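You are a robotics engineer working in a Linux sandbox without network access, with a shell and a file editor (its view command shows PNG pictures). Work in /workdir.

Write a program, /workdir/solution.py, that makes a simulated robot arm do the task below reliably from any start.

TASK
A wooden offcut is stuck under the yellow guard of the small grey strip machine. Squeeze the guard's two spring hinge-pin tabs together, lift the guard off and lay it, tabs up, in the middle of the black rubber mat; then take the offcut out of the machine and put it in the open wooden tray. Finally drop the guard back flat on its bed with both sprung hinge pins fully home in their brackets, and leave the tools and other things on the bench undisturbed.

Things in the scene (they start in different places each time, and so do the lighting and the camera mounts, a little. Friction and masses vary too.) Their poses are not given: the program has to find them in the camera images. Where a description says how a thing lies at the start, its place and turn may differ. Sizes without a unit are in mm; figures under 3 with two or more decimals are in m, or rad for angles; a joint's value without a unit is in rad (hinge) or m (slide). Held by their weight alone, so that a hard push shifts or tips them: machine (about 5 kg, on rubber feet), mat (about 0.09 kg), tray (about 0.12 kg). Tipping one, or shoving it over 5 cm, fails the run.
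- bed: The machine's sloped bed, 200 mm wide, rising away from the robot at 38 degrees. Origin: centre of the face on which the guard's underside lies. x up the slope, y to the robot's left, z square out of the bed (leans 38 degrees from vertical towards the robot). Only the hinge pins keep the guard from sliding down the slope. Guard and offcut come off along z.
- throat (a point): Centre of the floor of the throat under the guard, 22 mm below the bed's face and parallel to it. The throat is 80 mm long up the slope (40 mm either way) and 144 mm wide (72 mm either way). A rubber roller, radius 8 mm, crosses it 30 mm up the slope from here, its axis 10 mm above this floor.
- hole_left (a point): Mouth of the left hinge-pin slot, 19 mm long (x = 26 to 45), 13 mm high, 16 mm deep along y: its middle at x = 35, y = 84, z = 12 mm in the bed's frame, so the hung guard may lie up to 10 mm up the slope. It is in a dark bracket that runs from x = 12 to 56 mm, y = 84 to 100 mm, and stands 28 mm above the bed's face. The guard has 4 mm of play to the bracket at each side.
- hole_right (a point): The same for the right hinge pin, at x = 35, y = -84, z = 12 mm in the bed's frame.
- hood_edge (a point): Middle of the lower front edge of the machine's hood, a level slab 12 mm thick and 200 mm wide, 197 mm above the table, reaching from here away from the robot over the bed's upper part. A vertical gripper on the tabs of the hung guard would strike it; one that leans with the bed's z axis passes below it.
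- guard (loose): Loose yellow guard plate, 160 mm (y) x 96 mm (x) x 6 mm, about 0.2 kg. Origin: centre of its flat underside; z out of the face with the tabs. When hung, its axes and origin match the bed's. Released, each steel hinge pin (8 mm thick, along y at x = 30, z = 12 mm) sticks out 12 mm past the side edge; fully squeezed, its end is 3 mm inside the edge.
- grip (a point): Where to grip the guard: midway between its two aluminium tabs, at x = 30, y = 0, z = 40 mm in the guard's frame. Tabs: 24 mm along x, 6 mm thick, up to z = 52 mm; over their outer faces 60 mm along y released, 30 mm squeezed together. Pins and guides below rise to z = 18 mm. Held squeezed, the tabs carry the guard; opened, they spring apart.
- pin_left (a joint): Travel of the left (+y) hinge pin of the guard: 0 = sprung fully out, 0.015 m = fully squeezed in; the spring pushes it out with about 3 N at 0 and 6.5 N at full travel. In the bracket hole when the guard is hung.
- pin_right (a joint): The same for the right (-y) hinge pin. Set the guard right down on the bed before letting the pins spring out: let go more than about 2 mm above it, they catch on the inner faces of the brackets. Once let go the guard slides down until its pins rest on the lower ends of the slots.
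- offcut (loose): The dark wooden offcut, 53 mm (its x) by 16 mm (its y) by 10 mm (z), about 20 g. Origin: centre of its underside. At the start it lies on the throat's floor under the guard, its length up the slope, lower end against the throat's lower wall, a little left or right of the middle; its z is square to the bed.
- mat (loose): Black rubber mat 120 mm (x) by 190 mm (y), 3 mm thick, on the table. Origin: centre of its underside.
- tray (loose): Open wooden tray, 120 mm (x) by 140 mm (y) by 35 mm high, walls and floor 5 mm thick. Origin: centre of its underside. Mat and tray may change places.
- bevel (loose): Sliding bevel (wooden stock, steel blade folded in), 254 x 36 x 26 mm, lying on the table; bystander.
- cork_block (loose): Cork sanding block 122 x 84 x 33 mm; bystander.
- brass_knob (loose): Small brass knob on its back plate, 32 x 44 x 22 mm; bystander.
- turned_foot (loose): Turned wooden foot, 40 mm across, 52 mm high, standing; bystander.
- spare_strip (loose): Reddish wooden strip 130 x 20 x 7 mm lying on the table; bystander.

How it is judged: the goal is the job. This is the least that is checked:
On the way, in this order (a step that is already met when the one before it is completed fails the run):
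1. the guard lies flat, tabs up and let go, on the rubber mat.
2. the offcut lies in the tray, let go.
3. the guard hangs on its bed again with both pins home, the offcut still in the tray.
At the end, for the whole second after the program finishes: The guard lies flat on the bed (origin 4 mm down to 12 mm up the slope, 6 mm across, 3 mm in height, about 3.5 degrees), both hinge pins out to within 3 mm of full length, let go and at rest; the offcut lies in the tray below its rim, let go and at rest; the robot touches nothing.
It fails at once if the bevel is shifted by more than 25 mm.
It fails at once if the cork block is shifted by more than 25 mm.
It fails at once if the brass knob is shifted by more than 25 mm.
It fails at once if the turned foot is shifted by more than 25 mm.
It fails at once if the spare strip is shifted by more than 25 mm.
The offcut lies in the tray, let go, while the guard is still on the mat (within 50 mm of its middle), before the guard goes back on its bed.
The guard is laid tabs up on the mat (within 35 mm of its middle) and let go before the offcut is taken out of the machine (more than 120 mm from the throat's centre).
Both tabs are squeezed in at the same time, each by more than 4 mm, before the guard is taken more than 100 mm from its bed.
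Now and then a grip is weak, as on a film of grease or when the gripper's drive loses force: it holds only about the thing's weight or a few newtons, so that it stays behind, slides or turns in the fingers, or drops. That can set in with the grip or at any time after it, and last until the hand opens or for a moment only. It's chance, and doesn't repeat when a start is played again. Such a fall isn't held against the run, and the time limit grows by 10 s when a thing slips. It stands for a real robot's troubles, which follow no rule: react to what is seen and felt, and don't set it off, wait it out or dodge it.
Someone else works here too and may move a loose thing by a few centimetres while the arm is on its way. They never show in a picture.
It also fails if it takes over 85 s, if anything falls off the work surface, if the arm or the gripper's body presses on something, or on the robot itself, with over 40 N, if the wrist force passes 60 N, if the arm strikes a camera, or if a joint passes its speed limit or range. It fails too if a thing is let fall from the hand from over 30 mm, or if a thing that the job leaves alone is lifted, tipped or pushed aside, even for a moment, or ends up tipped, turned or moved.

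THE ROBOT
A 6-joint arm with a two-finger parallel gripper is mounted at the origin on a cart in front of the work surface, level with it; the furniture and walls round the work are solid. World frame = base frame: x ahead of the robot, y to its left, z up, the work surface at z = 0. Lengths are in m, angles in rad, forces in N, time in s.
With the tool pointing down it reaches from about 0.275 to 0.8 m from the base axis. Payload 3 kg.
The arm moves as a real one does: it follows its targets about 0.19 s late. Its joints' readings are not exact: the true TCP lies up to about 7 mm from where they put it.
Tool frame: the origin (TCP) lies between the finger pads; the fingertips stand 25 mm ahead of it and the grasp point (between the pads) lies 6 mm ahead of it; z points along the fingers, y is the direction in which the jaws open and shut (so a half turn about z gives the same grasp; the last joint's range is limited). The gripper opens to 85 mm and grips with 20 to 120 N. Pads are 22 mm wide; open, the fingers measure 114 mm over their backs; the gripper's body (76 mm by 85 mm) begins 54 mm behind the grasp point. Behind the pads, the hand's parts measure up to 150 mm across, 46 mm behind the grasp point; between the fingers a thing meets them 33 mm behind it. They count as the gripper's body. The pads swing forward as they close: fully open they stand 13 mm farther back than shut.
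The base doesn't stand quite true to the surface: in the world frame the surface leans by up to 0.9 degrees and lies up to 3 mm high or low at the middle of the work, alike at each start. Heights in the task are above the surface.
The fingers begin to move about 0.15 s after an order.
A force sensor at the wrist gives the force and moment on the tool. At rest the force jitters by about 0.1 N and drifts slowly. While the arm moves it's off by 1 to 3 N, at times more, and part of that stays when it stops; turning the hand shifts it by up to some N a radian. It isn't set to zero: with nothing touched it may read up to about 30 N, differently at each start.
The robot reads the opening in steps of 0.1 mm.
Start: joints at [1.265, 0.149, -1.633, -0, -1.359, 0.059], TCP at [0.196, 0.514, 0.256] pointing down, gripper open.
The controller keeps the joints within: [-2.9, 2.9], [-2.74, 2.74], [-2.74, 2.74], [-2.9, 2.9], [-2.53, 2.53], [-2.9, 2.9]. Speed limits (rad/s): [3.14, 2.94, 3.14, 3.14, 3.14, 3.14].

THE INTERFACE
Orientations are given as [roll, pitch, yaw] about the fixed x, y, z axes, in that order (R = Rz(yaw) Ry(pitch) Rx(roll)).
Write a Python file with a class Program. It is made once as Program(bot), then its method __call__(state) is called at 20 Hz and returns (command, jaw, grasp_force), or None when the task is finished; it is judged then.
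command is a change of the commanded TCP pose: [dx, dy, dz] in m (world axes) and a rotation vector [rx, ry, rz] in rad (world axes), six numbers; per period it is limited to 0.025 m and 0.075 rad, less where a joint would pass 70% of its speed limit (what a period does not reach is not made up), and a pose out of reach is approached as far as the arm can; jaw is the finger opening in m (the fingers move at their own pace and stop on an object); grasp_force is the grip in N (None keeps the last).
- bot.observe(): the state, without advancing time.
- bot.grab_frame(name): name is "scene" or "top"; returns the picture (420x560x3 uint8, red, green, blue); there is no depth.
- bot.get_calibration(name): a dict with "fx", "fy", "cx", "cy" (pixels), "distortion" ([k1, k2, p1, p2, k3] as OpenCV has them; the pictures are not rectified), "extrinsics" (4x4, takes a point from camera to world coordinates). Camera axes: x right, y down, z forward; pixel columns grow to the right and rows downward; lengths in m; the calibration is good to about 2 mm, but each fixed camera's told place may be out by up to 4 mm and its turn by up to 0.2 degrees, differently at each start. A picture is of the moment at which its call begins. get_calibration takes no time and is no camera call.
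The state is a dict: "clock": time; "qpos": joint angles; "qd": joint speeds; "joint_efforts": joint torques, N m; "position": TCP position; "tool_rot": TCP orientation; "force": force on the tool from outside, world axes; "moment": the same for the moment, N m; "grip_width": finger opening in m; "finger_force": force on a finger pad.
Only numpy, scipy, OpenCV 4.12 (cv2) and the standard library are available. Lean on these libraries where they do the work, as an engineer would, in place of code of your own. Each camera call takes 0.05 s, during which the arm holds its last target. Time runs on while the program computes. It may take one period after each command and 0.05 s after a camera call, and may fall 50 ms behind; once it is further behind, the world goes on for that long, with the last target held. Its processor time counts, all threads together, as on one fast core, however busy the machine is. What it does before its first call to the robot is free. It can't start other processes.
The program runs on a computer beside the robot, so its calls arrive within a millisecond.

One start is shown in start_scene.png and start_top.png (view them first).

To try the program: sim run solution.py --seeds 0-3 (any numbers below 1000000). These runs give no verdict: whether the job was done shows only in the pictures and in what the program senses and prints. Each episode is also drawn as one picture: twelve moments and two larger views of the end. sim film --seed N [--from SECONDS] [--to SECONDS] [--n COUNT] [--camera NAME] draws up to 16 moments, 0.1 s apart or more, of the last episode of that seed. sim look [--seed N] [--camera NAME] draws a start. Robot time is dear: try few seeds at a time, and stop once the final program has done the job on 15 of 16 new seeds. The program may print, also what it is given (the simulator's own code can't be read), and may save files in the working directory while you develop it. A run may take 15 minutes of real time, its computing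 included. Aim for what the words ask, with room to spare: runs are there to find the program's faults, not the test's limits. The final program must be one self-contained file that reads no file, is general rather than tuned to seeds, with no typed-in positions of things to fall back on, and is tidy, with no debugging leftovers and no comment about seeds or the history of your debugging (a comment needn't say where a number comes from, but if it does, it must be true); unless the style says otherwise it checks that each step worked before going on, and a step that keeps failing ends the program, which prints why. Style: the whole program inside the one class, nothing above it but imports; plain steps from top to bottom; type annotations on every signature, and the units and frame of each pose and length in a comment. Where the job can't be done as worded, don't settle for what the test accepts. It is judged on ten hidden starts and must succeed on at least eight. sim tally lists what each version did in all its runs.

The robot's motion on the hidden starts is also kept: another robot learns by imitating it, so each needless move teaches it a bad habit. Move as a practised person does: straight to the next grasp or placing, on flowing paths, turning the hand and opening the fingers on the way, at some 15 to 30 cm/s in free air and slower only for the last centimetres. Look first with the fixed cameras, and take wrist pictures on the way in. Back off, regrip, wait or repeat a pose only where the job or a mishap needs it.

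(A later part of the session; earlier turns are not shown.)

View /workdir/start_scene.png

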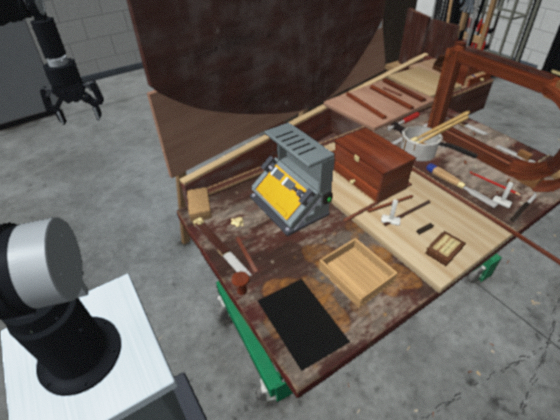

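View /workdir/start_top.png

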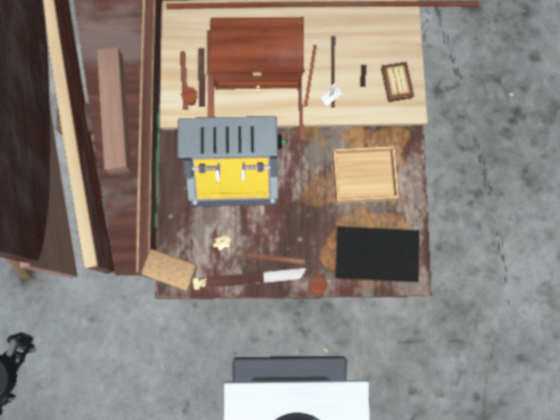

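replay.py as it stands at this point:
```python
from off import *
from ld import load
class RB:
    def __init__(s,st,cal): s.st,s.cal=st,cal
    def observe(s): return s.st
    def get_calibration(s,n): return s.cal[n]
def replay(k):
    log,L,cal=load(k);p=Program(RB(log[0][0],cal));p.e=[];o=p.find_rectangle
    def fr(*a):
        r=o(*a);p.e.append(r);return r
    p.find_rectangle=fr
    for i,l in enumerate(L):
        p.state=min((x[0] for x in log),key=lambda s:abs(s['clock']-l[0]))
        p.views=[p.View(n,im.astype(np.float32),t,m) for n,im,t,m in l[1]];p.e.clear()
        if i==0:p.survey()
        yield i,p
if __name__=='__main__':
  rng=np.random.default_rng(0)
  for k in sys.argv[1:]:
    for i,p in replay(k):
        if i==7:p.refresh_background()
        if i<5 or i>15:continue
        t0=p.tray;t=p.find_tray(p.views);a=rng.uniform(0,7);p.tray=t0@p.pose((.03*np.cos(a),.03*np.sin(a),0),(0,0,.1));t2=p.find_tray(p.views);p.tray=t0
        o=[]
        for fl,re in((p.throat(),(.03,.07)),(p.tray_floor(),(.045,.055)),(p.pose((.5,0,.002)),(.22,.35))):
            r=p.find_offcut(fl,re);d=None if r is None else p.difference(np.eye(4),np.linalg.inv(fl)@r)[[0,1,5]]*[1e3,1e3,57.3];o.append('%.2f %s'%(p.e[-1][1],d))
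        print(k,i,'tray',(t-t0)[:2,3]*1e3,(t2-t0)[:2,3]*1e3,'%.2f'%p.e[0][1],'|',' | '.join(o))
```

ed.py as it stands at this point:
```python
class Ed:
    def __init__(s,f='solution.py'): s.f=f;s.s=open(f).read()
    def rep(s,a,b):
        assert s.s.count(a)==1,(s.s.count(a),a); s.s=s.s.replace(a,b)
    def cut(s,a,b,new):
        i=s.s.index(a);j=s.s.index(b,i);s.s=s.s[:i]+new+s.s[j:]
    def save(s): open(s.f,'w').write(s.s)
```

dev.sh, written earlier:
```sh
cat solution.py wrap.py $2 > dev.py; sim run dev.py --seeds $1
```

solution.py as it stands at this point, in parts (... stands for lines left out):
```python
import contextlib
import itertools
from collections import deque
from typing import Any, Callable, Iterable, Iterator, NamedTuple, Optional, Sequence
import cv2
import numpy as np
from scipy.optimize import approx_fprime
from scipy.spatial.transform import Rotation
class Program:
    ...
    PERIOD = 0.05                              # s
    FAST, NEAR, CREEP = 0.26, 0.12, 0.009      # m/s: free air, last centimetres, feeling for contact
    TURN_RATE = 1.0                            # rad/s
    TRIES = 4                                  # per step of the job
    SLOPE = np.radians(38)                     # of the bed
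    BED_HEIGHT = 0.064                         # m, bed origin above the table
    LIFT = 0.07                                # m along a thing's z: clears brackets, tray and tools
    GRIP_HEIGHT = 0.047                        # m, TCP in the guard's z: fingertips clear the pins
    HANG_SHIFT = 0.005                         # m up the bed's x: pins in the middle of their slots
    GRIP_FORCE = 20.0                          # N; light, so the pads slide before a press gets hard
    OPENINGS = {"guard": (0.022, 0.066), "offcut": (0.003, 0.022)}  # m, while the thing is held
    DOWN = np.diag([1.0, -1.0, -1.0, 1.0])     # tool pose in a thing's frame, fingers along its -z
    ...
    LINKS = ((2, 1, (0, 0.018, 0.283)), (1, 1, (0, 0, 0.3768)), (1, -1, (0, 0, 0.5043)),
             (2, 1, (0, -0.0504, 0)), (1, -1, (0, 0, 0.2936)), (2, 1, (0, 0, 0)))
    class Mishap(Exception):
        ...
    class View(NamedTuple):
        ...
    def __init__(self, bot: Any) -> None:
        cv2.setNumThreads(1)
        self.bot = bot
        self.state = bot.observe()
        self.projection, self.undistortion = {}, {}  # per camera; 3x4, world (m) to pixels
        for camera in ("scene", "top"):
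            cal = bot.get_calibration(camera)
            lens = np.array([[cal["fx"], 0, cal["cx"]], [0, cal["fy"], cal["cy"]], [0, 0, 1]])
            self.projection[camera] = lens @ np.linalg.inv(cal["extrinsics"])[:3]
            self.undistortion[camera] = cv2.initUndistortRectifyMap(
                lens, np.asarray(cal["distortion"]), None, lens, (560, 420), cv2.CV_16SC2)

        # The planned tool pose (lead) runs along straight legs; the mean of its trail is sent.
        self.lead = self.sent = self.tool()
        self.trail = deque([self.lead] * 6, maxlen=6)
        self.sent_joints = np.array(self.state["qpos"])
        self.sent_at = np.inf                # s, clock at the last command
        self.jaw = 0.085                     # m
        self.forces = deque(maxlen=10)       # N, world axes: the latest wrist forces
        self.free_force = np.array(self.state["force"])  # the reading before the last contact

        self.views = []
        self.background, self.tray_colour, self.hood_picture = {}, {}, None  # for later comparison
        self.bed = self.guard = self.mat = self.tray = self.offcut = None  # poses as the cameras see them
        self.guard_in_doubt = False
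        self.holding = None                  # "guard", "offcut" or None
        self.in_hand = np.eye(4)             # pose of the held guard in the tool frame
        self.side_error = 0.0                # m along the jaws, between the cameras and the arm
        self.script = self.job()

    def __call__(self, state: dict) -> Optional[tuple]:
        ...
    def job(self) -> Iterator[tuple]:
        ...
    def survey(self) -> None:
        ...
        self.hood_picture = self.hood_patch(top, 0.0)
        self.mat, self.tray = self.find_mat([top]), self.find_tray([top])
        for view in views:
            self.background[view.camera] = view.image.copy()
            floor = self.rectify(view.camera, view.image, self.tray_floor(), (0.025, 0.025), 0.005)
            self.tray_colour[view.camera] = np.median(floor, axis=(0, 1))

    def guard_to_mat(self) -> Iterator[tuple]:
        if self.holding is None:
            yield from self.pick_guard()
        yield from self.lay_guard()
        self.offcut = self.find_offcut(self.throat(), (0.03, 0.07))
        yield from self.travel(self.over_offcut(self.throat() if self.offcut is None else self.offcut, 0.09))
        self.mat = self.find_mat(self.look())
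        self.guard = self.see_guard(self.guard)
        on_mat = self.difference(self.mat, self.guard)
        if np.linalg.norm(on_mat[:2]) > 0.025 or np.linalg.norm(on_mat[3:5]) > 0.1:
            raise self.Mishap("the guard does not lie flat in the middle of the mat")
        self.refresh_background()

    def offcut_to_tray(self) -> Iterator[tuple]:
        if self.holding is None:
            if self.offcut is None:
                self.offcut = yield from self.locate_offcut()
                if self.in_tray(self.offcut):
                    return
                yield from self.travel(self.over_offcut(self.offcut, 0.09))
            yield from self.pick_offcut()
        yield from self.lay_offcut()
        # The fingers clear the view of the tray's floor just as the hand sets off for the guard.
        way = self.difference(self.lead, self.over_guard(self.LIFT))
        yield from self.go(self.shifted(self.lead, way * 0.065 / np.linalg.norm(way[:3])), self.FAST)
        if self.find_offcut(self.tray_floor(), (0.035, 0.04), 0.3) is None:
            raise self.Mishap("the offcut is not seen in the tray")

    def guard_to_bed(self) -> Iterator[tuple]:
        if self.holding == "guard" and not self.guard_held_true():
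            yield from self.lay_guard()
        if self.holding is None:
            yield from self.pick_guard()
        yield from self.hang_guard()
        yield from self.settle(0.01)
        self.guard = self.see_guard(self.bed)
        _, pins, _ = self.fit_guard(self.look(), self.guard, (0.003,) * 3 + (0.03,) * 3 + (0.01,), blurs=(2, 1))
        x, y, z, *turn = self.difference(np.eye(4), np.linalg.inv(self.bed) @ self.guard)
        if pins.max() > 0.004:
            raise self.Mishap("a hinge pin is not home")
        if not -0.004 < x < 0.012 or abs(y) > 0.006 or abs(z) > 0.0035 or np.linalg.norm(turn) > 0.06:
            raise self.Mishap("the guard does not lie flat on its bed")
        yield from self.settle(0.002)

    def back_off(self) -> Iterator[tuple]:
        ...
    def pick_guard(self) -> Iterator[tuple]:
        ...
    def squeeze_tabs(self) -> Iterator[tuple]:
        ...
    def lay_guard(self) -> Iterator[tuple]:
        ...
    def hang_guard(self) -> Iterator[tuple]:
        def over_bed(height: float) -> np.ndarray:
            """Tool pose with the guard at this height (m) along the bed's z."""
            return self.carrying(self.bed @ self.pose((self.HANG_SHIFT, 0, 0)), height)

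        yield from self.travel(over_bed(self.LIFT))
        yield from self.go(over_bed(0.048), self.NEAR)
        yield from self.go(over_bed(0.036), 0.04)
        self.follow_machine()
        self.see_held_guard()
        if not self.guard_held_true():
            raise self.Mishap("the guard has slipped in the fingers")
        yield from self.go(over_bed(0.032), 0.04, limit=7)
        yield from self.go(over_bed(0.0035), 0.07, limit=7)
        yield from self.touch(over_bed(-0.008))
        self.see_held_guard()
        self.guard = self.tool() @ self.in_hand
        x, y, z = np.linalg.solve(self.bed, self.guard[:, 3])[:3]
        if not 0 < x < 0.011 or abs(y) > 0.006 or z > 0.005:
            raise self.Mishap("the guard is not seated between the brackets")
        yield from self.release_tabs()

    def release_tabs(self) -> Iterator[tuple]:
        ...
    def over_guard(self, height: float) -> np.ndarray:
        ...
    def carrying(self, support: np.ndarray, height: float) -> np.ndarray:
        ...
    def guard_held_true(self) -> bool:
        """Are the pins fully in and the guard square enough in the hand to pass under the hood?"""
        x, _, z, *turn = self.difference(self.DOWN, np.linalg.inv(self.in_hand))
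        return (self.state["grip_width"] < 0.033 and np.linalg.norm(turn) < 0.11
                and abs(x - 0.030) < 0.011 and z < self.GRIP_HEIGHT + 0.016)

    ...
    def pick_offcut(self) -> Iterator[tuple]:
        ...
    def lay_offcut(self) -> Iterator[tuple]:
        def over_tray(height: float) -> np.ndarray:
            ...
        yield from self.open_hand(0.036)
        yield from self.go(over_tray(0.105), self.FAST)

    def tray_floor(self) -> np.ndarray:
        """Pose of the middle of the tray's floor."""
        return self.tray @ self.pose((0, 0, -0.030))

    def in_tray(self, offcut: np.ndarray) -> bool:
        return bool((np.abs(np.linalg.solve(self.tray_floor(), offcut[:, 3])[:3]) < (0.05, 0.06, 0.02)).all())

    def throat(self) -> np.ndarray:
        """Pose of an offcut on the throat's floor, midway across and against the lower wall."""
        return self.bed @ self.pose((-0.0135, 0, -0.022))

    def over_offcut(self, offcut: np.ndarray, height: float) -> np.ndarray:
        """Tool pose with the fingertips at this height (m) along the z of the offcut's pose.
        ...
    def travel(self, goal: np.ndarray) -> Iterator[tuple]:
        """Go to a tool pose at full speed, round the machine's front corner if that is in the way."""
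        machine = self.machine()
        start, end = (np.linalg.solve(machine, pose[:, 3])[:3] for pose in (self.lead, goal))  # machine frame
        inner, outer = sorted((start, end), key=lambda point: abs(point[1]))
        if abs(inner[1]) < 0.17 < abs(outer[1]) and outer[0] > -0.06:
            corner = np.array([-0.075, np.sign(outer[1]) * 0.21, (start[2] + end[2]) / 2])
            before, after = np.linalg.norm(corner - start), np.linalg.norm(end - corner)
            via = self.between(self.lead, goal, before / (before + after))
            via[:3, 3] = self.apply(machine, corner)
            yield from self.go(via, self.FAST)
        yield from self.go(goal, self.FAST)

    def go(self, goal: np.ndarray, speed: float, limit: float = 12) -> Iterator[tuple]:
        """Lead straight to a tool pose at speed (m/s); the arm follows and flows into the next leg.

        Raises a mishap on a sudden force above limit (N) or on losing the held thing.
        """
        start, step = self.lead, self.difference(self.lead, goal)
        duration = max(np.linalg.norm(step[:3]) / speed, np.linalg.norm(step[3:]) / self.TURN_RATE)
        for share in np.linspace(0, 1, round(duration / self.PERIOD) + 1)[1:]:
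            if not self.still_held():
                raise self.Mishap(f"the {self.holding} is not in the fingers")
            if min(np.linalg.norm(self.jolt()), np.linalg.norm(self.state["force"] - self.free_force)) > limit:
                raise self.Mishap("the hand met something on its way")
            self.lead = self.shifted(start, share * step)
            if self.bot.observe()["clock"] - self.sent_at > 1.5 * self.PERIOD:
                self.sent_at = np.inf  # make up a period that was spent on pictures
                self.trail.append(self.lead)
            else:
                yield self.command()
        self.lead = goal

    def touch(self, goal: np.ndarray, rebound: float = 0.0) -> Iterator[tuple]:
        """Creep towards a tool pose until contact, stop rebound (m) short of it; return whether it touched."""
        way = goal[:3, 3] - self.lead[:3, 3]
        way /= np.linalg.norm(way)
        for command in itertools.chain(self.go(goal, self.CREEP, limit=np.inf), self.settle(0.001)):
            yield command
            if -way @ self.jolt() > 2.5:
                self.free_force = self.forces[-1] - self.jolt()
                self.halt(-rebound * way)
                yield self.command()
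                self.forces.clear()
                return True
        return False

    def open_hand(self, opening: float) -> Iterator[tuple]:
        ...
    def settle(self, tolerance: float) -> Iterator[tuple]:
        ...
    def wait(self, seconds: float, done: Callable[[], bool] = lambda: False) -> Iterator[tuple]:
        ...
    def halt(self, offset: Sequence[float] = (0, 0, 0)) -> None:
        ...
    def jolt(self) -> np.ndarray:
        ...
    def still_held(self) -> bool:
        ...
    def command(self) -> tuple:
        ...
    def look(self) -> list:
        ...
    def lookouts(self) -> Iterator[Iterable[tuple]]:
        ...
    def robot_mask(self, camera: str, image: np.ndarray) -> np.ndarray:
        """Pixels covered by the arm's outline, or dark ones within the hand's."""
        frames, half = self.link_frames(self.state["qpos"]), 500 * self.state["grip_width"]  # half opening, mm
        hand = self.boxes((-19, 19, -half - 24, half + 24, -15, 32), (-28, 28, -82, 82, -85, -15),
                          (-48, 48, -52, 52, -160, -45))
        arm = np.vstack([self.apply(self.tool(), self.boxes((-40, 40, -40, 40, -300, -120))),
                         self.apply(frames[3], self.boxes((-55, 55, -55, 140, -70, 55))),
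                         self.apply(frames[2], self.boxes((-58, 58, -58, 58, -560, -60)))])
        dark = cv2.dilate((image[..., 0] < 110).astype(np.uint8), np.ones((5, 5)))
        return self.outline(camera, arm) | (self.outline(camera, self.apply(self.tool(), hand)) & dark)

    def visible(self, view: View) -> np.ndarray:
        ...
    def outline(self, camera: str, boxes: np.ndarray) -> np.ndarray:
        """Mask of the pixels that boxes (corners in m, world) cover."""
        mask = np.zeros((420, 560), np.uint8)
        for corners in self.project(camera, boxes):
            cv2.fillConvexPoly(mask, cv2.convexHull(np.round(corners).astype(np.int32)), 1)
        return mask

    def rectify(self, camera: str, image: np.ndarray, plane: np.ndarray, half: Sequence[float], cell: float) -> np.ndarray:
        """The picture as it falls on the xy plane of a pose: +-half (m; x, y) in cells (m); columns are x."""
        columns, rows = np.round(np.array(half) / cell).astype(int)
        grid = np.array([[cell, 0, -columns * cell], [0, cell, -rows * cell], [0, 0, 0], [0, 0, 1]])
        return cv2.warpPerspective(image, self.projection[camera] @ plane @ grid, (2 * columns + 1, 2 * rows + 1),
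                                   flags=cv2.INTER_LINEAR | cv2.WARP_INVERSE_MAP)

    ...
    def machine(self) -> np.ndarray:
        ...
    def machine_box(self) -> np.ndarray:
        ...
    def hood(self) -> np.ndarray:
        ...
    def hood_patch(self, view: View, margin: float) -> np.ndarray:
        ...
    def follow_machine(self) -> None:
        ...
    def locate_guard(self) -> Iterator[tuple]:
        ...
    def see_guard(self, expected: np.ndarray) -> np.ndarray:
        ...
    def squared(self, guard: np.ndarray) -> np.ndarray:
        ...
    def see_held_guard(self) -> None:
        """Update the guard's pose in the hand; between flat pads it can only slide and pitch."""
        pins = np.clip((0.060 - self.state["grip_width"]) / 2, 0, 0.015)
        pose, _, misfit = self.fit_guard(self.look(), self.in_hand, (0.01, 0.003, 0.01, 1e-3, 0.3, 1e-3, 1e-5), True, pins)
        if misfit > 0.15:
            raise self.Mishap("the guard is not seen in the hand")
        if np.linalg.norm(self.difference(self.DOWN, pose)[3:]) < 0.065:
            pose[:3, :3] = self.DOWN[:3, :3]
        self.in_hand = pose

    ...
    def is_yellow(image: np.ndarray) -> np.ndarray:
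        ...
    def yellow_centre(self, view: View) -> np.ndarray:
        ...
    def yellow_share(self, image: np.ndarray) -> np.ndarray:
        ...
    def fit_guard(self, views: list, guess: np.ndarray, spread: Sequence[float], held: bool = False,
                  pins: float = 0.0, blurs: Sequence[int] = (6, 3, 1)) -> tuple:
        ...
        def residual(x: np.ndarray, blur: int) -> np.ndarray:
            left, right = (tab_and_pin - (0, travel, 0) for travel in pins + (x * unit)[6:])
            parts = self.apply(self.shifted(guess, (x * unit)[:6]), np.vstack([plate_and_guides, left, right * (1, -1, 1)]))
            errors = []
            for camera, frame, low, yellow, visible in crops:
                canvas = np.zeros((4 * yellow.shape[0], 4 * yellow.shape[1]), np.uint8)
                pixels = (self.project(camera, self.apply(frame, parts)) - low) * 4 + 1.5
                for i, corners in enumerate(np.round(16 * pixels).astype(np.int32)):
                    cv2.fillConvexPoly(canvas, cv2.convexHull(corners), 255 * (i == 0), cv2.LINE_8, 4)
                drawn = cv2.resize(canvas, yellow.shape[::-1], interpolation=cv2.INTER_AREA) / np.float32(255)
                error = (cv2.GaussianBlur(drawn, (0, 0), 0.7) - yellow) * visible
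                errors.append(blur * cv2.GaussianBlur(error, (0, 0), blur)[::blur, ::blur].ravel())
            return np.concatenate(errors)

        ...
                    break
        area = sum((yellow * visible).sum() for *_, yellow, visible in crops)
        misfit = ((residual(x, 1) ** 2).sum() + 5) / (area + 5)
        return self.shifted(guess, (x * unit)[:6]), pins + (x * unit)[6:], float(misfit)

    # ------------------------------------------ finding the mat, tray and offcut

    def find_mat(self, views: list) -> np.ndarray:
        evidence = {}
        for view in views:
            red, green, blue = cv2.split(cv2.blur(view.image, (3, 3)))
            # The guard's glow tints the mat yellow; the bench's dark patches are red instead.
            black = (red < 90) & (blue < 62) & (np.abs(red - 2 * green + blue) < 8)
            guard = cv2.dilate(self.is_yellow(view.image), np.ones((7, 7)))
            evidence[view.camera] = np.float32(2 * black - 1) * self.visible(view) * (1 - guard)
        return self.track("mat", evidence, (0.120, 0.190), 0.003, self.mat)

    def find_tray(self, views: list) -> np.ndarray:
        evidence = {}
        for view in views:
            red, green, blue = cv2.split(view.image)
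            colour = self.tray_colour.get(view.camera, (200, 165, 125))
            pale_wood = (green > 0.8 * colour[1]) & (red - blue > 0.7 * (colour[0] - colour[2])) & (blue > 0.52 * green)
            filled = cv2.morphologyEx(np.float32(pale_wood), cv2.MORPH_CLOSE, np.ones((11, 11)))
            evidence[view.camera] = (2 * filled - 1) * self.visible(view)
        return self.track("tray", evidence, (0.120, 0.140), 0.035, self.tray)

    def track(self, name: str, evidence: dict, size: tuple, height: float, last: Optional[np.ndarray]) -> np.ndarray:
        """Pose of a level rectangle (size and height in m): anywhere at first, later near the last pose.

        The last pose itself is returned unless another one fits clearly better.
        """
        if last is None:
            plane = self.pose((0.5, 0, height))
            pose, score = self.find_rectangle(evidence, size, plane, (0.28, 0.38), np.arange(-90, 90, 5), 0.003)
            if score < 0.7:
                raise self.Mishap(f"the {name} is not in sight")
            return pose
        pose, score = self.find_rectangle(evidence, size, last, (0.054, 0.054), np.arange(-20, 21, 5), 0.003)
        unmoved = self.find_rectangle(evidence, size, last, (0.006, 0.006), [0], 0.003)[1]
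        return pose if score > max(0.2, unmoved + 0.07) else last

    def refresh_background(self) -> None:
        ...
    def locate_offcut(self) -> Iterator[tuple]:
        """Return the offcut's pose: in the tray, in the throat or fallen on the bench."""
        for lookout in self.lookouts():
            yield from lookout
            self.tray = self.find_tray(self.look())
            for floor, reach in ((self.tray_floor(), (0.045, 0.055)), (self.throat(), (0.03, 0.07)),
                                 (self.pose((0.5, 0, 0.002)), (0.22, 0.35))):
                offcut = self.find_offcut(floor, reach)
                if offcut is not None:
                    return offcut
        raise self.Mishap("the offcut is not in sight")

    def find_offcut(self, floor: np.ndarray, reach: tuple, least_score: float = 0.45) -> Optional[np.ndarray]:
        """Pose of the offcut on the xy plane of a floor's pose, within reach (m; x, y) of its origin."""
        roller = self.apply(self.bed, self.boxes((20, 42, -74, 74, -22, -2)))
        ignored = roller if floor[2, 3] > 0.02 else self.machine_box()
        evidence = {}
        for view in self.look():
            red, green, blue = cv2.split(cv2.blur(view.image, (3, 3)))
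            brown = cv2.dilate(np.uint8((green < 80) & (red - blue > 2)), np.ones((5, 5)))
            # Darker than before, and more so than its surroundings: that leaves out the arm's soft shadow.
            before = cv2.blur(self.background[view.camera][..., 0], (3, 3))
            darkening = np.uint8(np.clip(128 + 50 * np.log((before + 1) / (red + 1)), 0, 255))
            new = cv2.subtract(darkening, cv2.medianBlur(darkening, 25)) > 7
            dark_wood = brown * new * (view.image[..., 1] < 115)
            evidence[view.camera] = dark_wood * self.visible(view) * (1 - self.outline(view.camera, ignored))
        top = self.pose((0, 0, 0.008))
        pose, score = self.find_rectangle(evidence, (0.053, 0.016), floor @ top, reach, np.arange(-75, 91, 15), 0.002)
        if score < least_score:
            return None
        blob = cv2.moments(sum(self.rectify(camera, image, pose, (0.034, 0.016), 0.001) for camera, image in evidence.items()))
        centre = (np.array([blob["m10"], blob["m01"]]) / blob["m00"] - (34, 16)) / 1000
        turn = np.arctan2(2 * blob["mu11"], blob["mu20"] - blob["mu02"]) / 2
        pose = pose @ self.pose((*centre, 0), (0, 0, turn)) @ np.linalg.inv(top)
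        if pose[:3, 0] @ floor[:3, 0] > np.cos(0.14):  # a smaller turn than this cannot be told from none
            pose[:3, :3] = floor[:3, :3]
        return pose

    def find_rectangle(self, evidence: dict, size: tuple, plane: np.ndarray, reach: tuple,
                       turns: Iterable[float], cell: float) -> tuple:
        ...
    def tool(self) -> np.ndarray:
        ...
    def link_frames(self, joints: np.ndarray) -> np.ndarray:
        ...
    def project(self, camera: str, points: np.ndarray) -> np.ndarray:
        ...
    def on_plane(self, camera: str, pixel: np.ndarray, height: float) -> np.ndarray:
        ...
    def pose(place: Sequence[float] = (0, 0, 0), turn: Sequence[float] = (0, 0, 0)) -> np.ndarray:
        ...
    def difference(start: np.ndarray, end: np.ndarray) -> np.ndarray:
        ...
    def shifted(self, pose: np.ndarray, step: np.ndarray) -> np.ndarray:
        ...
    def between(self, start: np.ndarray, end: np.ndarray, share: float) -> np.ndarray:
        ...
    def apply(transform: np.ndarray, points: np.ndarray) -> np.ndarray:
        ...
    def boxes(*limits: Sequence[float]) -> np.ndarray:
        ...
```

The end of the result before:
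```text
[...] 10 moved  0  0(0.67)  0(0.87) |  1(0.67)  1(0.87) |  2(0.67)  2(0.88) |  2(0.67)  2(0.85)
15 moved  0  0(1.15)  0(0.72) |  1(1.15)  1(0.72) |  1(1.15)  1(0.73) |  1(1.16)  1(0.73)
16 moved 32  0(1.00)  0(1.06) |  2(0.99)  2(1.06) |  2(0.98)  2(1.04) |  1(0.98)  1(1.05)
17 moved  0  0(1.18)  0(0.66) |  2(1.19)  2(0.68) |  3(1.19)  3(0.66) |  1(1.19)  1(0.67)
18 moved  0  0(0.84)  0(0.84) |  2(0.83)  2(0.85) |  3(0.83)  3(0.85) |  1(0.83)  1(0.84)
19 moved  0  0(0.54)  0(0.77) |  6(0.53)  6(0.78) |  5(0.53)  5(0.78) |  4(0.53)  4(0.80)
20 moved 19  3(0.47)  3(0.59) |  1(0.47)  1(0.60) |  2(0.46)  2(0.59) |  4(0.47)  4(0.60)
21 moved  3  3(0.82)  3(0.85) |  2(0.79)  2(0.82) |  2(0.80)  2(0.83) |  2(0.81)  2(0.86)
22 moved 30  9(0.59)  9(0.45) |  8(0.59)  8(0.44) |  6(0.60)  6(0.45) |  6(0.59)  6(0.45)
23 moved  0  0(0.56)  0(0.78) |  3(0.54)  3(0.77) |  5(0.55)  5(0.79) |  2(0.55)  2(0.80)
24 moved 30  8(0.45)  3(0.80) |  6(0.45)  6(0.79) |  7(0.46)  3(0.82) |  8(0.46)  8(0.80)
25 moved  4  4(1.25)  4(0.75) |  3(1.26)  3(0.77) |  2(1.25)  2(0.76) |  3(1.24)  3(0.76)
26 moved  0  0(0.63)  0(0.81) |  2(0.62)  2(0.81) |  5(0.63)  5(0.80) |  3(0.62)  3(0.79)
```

```bash
cd /workdir; python3 - <<'E'
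from replay import *
for i,p in replay(22):
    if i in(7,15):
        r=p.fit_guard(p.views,p.pose((.65,-.2,.003)),(.05,.05,.02,.2,.2,.5,.003));print(fmt(r[0]),r[2])
    if i==15: cv2.imwrite('z1.png',cv2.resize(p.views[0].image[230:340,340:480,::-1].astype(np.uint8),None,fx=7,fy=7,interpolation=cv2.INTER_CUBIC))
im=np.full((900,1700,3),255,np.uint8)
for j,k in enumerate((23,25,17)):
    log=load(k)[0];t=np.array([l[0]['clock'] for l in log]);P=np.array([l[0]['position'] for l in log]);w=np.array([l[0]['grip_width'] for l in log])
    v=np.linalg.norm(np.diff(P,axis=0),axis=1)/np.diff(t);y0=290+300*j
    for y,c in((v*800,(0,0,255)),(P[1:,2]*1000,(255,0,0)),(w[1:]*1000,(0,150,0))):cv2.polylines(im,[np.int32(np.c_[t[1:]*65,y0-y])],False,c,1,cv2.LINE_AA)
    for s in range(26):cv2.putText(im,str(s),(s*65,y0+8),0,.35,(0,0,0))
    cv2.line(im,(0,y0-240),(1700,y0-240),(200,200,200))
cv2.imwrite('z.png',im)
E
```

View /workdir/z1.png

View /workdir/z.png

```text
[ 636.6 -209.7   11.4    1.2    5.7    4.7] 0.003970443736761808
[ 663.3 -197.1    9.4    1.1    5.7    5.1] 0.006084627006202936
```

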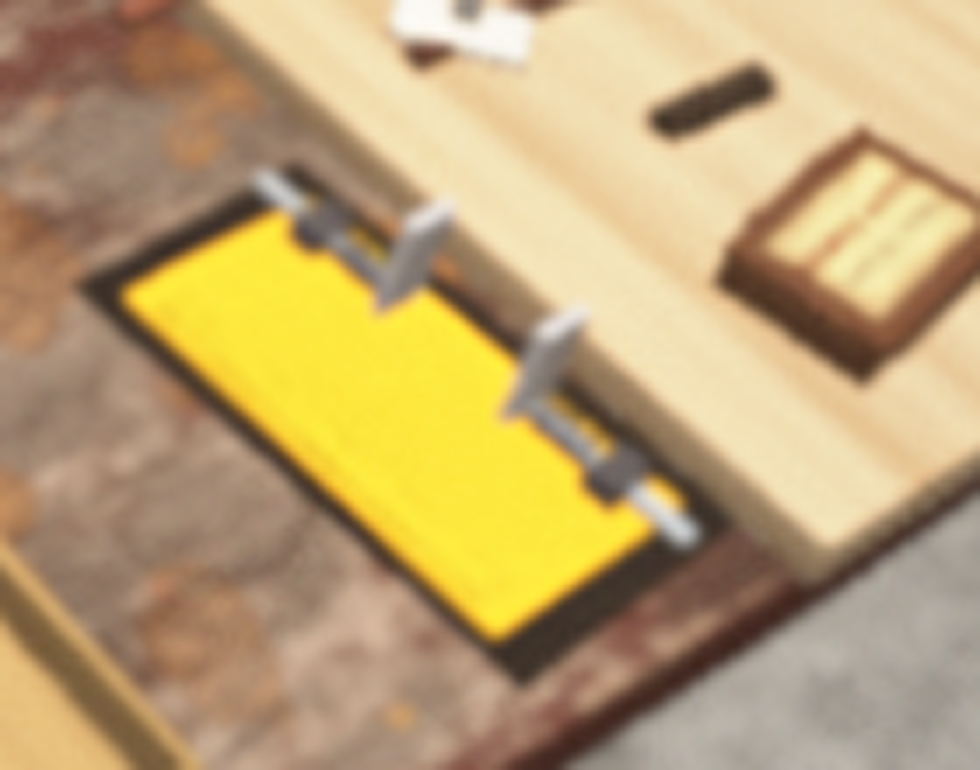

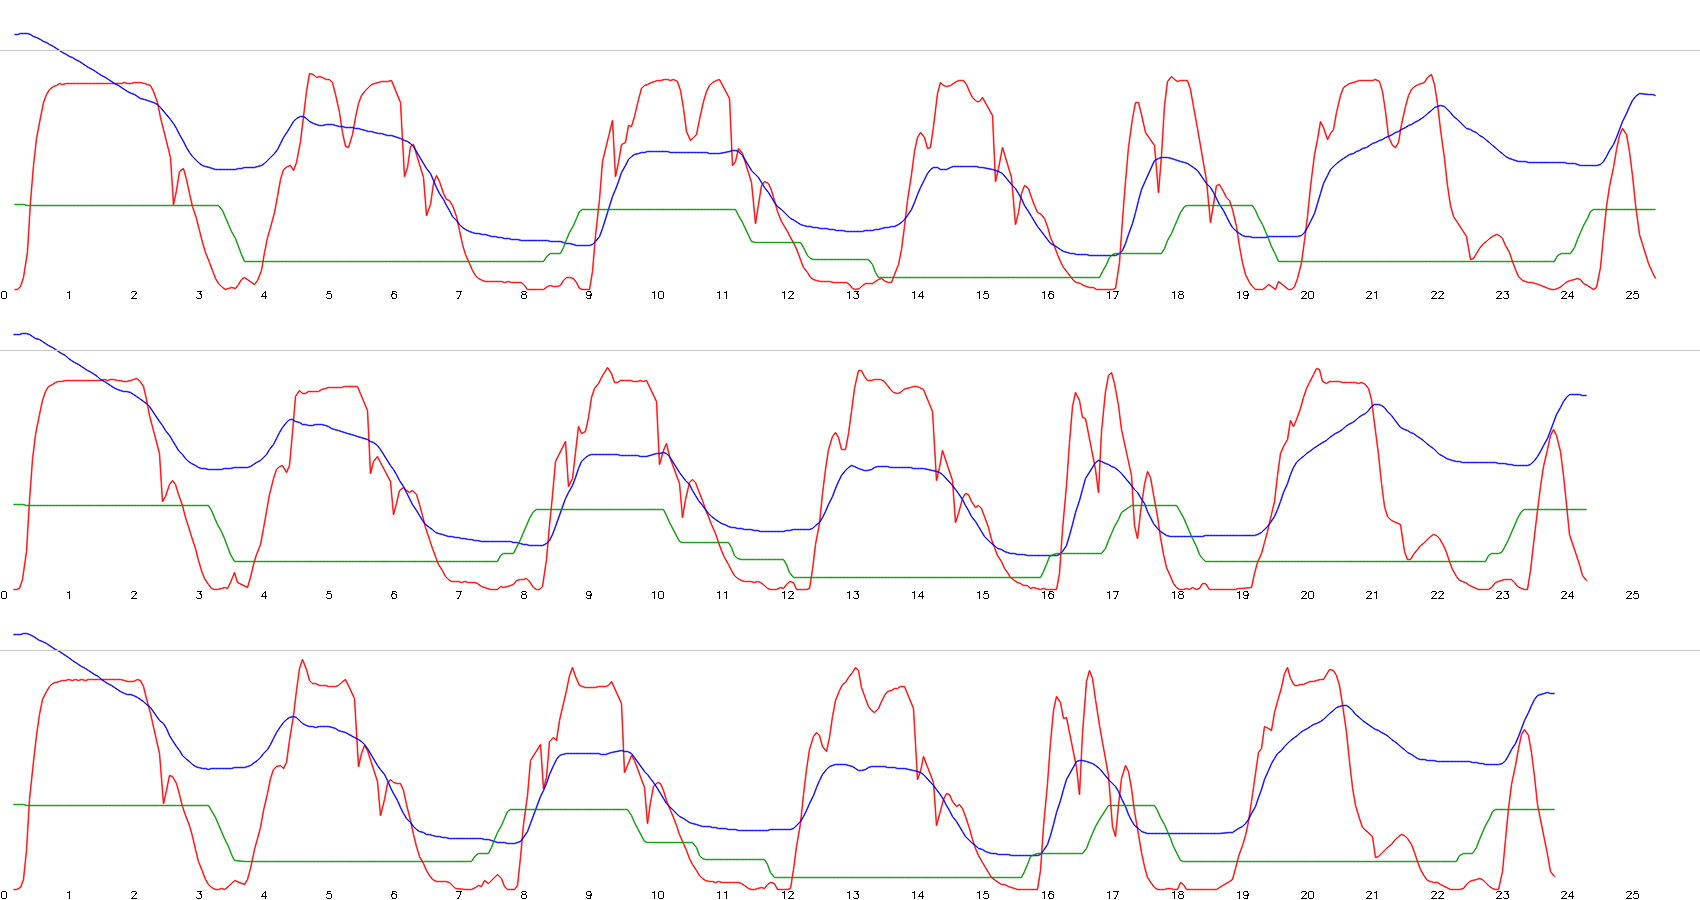

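```bash
cd /workdir; python3 - <<'E'
from replay import *
# largest resisting jolt during slow free motion toward a contact
out=[]
for k in range(15,27):
    log=load(k)[0];F=np.array([l[0]['force'] for l in log]);m=0
    for i in range(12,len(log)-6):
        c=log[i][1];Z=Ro.from_euler('xyz',log[i][0]['tool_rot']).as_matrix()[:,2]
        if c and 0<c[0][:3]@Z<0.003 and c[1] not in(.037,.08,.085) and log[i][0]['grip_width']<.05:
            j=[-Z@(F[n]-np.median(F[n-9:n-4],0)) for n in range(i-5,i+5)]
            if max(j)<5 and max(-x for x in j)<5:m=max(m,j[5])
    out.append(round(m,1))
print(out)
for k in(15,19,22,25):
    n=len(load(k)[1])
    for i,p in replay(k):
        if i==n-2:
            g=p.see_guard(p.bed)
            print([p.fit_guard(p.views,g,(0.003,)*3+(0.03,)*3+(0.01,),False,pins,(2,1))[1]*1000 for pins in(0,.008,-.008)])
E
```

```text
[np.float64(1.7), np.float64(1.6), np.float64(3.2), np.float64(2.2), np.float64(1.9), np.float64(1.5), np.float64(1.9), np.float64(3.0), np.float64(2.7), np.float64(1.6), np.float64(1.8), np.float64(2.4)]
[array([ 0.4, -0.1]), array([0.6, 0.1]), array([ 0.3, -0.4])]
[array([0.1, 0. ]), array([0.2, 0.2]), array([-0.1, -0.3])]
[array([-0.2,  0.1]), array([0. , 0.4]), array([-0.5, -0.1])]
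[array([ 0.2, -0.3]), array([0.2, 0.3]), array([-0.1, -0.3])]
```

```bash
cd /workdir; python3 - <<'E'
from ed import Ed
e=Ed()
e.rep("-way @ self.jolt() > 2.5","-way @ self.jolt() > 4")
e.rep("np.linalg.norm(on_mat[3:5]) > 0.1:","np.linalg.norm(on_mat[3:5]) > 0.17:")
e.rep('''            plane = self.pose((0.5, 0, height))
            pose, score = self.find_rectangle(evidence, size, plane, (0.28, 0.38), np.arange(-90, 90, 5), 0.003)
''','''            pose, score = self.find_rectangle(evidence, size, *self.workspace(height), np.arange(-90, 90, 5), 0.003)
''')
e.rep('''            for floor, reach in ((self.tray_floor(), (0.045, 0.055)), (self.throat(), (0.03, 0.07)),
                                 (self.pose((0.5, 0, 0.002)), (0.22, 0.35))):
''','''            places = (self.tray_floor(), (0.045, 0.055)), (self.throat(), (0.03, 0.07)), self.workspace(0.002)
            for floor, reach in places:
''')
e.rep('''    def track(self''','''    def workspace(self, height: float) -> tuple:
        """The region to search within the arm's reach: a level pose at this height (m) and +-x, y (m)."""
        return self.pose((0.5, 0, height)), (0.24, 0.37)

    def track(self''')
e.rep('''    def guard_to_mat(self) -> Iterator[tuple]:
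''','''    def guard_to_mat(self) -> Iterator[tuple]:
        """Step 1, checked on the way to the throat, when the arm no longer hides the mat."""
''')
e.rep('''    def offcut_to_tray(self) -> Iterator[tuple]:
''','''    def offcut_to_tray(self) -> Iterator[tuple]:
        """Step 2, checked as the hand leaves the tray."""
''')
e.rep('''    def guard_to_bed(self) -> Iterator[tuple]:
''','''    def guard_to_bed(self) -> Iterator[tuple]:
        """Step 3, checked once the hand has drawn back. A guard that has slipped is gripped anew on the mat."""
''')
e.rep("""np.linalg.inv(self.bed) @ self.guard)
""","""np.linalg.inv(self.bed) @ self.guard)  # bed frame
""")
e.rep("""np.linalg.solve(self.bed, self.guard[:, 3])[:3]
""","""np.linalg.solve(self.bed, self.guard[:, 3])[:3]  # bed frame
""")
e.rep("""self.difference(self.DOWN, np.linalg.inv(self.in_hand))
""","""self.difference(self.DOWN, np.linalg.inv(self.in_hand))  # the tool in the guard's frame
""")
e.rep('''    def find_mat(self, views: list) -> np.ndarray:
''','''    def find_mat(self, views: list) -> np.ndarray:
        """Pose of the mat. Evidence is +1 for pixels that look like it, -1 for others, 0 if hidden."""
''')
e.rep('''    def find_tray(self, views: list) -> np.ndarray:
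''','''    def find_tray(self, views: list) -> np.ndarray:
        """Pose of the tray, from its bright floor and rim with the shaded walls between them filled in."""
''')
e.rep('''    def in_tray(self, offcut: np.ndarray) -> bool:
        return bool((np.abs(np.linalg.solve(self.tray_floor(), offcut[:, 3])[:3]) < (0.05, 0.06, 0.02)).all())
''','''    def in_tray(self, offcut: np.ndarray) -> bool:
        place = np.linalg.solve(self.tray_floor(), offcut[:, 3])[:3]  # m from the middle of the tray's floor
        return bool((np.abs(place) < (0.05, 0.06, 0.02)).all())
''')
e.rep('''            if min(np.linalg.norm(self.jolt()), np.linalg.norm(self.state["force"] - self.free_force)) > limit:
''','''            load = self.state["force"] - self.free_force  # small after the jolt of leaving a contact
            if min(np.linalg.norm(self.jolt()), np.linalg.norm(load)) > limit:
''')
e.rep('''        blob = cv2.moments(sum(self.rectify(camera, image, pose, (0.034, 0.016), 0.001) for camera, image in evidence.items()))
        centre = (np.array([blob["m10"], blob["m01"]]) / blob["m00"] - (34, 16)) / 1000
''','''        patches = [self.rectify(camera, image, pose, (0.034, 0.016), 0.001) for camera, image in evidence.items()]
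        blob = cv2.moments(sum(patches))
        centre = (np.array([blob["m10"], blob["m01"]]) / blob["m00"] - (34, 16)) / 1000  # m in the found pose's frame
''')
e.rep('''        _, pins, _ = self.fit_guard(self.look(), self.guard, (0.003,) * 3 + (0.03,) * 3 + (0.01,), blurs=(2, 1))
''','''        _, pins, _ = self.fit_guard(self.look(), self.guard, (0.003, 0.003, 0.003, 0.03, 0.03, 0.03, 0.01), blurs=(2, 1))
''')
e.rep('''        pose, _, misfit = self.fit_guard(self.look(), self.in_hand, (0.01, 0.003, 0.01, 1e-3, 0.3, 1e-3, 1e-5), True, pins)
''','''        spread = (0.01, 0.003, 0.01, 1e-3, 0.3, 1e-3, 1e-5)
        pose, _, misfit = self.fit_guard(self.look(), self.in_hand, spread, True, pins)
''')
e.rep("pose)[3:]) < 0.065:\n","pose)[3:]) < 0.065:  # within the fit's own error\n")
e.rep('''            parts = self.apply(self.shifted(guess, (x * unit)[:6]), np.vstack([plate_and_guides, left, right * (1, -1, 1)]))
''','''            parts = np.vstack([plate_and_guides, left, right * (1, -1, 1)])
            parts = self.apply(self.shifted(guess, (x * unit)[:6]), parts)
''')
e.rep("""    def rectify(self, camera: str, image: np.ndarray, plane: np.ndarray, half: Sequence[float], cell: float) -> np.ndarray:""","""    def rectify(self, camera: str, image: np.ndarray, plane: np.ndarray, half: Sequence[float],
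                cell: float) -> np.ndarray:""")
e.rep("""        hand = self.boxes((-19, 19, -half - 24, half + 24, -15, 32), (-28, 28, -82, 82, -85, -15),
                          (-48, 48, -52, 52, -160, -45))
""","""        hand = self.boxes((-19, 19, -half - 24, half + 24, -15, 32), (-28, 28, -82, 82, -85, -15),
                          (-48, 48, -52, 52, -160, -45))  # fingers, knuckles and body; tool frame
""")
e.rep("""            corner = np.array([-0.075, np.sign(outer[1]) * 0.21, (start[2] + end[2]) / 2])
""","""            corner = np.array([-0.075, np.sign(outer[1]) * 0.21, (start[2] + end[2]) / 2])  # machine frame
""")
e.rep("self.guard_in_doubt = False\n        self.holding","self.guard_in_doubt = False          # a mishap may have moved it\n        self.holding")
e.rep("        self.views = []\n","        self.views = []                      # pictures taken since the last command\n")
e.save()
E
awk 'length>120{print FILENAME": "FNR": "length}' solution.py; wc -l solution.py
sed "s/PLANLIST/[[('guard',2,.9,.057,9)],[('guard',1,.7,.0603,.3),('offcut',1,.5,.025,.3)],[('guard',2,.6,.0603,.3)],[('guard',2,3.2,.057,9)]]/" inj.py > inj1.py; cat >> inj1.py <<'E'
Program.find_offcut=lambda s,*a: Base.find_offcut(s,*a)
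_sh=Base.see_held_guard
def sh(s):
    _sh(s)
    if not s.guard_held_true(): s.say('slipped',fmt(s.in_hand),s.state['grip_width'])
Base.see_held_guard=sh
E
sh dev.sh 23-26 inj1.py | grep -v drawn | cut -c1-190
```

```text
solution.py: 161: 121
solution.py: 471: 123
821 solution.py
seed 23: ran (30.95 s, 0.4 s of it while the program computed)
  peaks (forces smoothed over 0.04 s; joint_speed as a share of its limit): {'wrist_N': 25.59, 'joint_speed': 0.48}; upsets: ['mat was moved 27 mm at 4.6 s']
  printed:
    log 30
    plan [('guard', 2, 0.6, 0.0603, 0.3)]
     7.60 touch True [675.3 -99.9  48.2] short of goal 23.1
    12.60 touch True [519.4 189.1  59.1] short of goal 10.2
    16.55 touch False [ 422.2 -173.8   34.8] short of goal 0.9
    20.45 INJECT ('guard', 2, 0.6, 0.0603, 0.3) [ 669.4 -100.7   95.4]
    guard_to_bed, try 1: the guard is not in the fingers.
    21.25 back_off [507.4 -43.7 146. ] 0.016985999999999998
    21.70 located guard [543.7 -75.7  11.   -0.   -0.   -4.2]
    27.80 touch True [522.4 185.1 126.3] short of goal 7.4
    Done: the offcut is in the tray and the guard hangs with both pins home.
    29.55 end
seed 24: ran (26.05 s)
  peaks (forces smoothed over 0.04 s; joint_speed as a share of its limit): {'wrist_N': 25.01, 'joint_speed': 0.51}; upsets: ['mat was moved 35 mm at 4.6 s']
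  printed:
    log 27
    plan [('guard', 2, 3.2, 0.057, 9)]
     7.30 touch True [ 609.4 -151.2   50.7] short of goal 24.9
    12.05 touch True [553.4 171.9  58. ] short of goal 8.8
    16.00 touch False [ 434.2 -179.8   34.8] short of goal 0.9
    22.10 INJECT ('guard', 2, 3.2, 0.057, 9) [549.3 178.5 131.1]
    22.85 touch True [555.4 179.  123.9] short of goal 5.5
    22.90 slipped [-28.5  -4.   49.7 180.    0.    0. ] 0.05706699999999999
    Done: the offcut is in the tray and the guard hangs with both pins home.
    24.65 end
seed 25: ran (36.4 s)
  peaks (forces smoothed over 0.04 s; joint_speed as a share of its limit): {'wrist_N': 30.07, 'joint_speed': 0.51}
  printed:
    log 28
    plan [('guard', 2, 0.9, 0.057, 9)]
     7.45 touch True [ 649.7 -109.1   50.7] short of goal 23.8
    12.45 touch True [529.3 154.6  58.5] short of goal 8.0
    16.20 touch False [ 461.2 -161.8   34.9] short of goal 0.9
    20.05 INJECT ('guard', 2, 0.9, 0.057, 9) [597.1 -95.5 131.3]
    21.75 slipped [-25.5   2.5  49.5 180.    0.    0. ] 0.05706699999999999
    guard_to_bed, try 1: the guard has slipped in the fingers.
    21.75 back_off [500.4 168.5 166.8] 0.05706699999999999
    23.85 slipped [-28.4   1.5  48.3 180.    0.    0. ] 0.05706699999999999
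    24.20 slipped [-29.6   1.8  47.7 180.    0.    0. ] 0.05706699999999999
    26.45 touch True [ 643.6 -109.5   49.5] short of goal 23.8
    26.50 slipped [-29.7   1.9  45.9 180.    0.    0. ] 0.05706699999999999
    27.65 located guard [ 613.5 -114.2    4.    -0.    -0.     4.5]
    33.20 touch True [527.6 168.6 124. ] short of goal 7.6
    Done: the offcut is in the tray and the guard hangs with both pins home.
    35.00 end
seed 26: ran (36.4 s, 0.4 s of it while the program computed)
  peaks (forces smoothed over 0.04 s; joint_speed as a share of its limit): {'wrist_N': 42.18, 'joint_speed': 0.34}
  printed:
    log 29
    plan [('guard', 1, 0.7, 0.0603, 0.3), ('offcut', 1, 0.5, 0.025, 0.3)]
     4.45 INJECT ('guard', 1, 0.7, 0.0603, 0.3) [514.5  60.  162.2]
    guard_to_mat, try 1: the guard is not seen in the hand.
     5.30 back_off [ 456.9 -125.7  154. ] 0.015048999999999998
     5.75 located guard [457.4 -50.2   3.    0.    0.    8.2]
    10.55 touch True [ 440.5 -196.8   56.7] short of goal 28.8
    14.95 touch True [545.3  68.1  57.3] short of goal 8.4
    15.95 INJECT ('offcut', 1, 0.5, 0.025, 0.3) [531.8  63.3  85.2]
    offcut_to_tray, try 1: the offcut is not in the fingers.
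    16.20 back_off [506.7  45.1 117.9] 0.024436
    21.85 touch True [422.4  28.3  28.7] short of goal 13.7
    offcut_to_tray, try 2: the offcut is not in the fingers.
    22.35 back_off [423.   28.4  29.7] 0.0028309999999999997
    29.10 touch True [426.3  72.2  25.9] short of goal 10.9
    offcut_to_tray, try 3: the offcut is not in the fingers.
    29.60 back_off [425.1  71.9  26.5] 0.0028309999999999997
    33.40 touch True [398.7  31.1  27.5] short of goal 12.5
    offcut_to_tray, try 4: the offcut is not in the fingers.
    33.90 back_off [397.9  31.   27.4] 0.002682
    Stopping: offcut_to_tray failed 4 times.
    35.00 end
4 run
```

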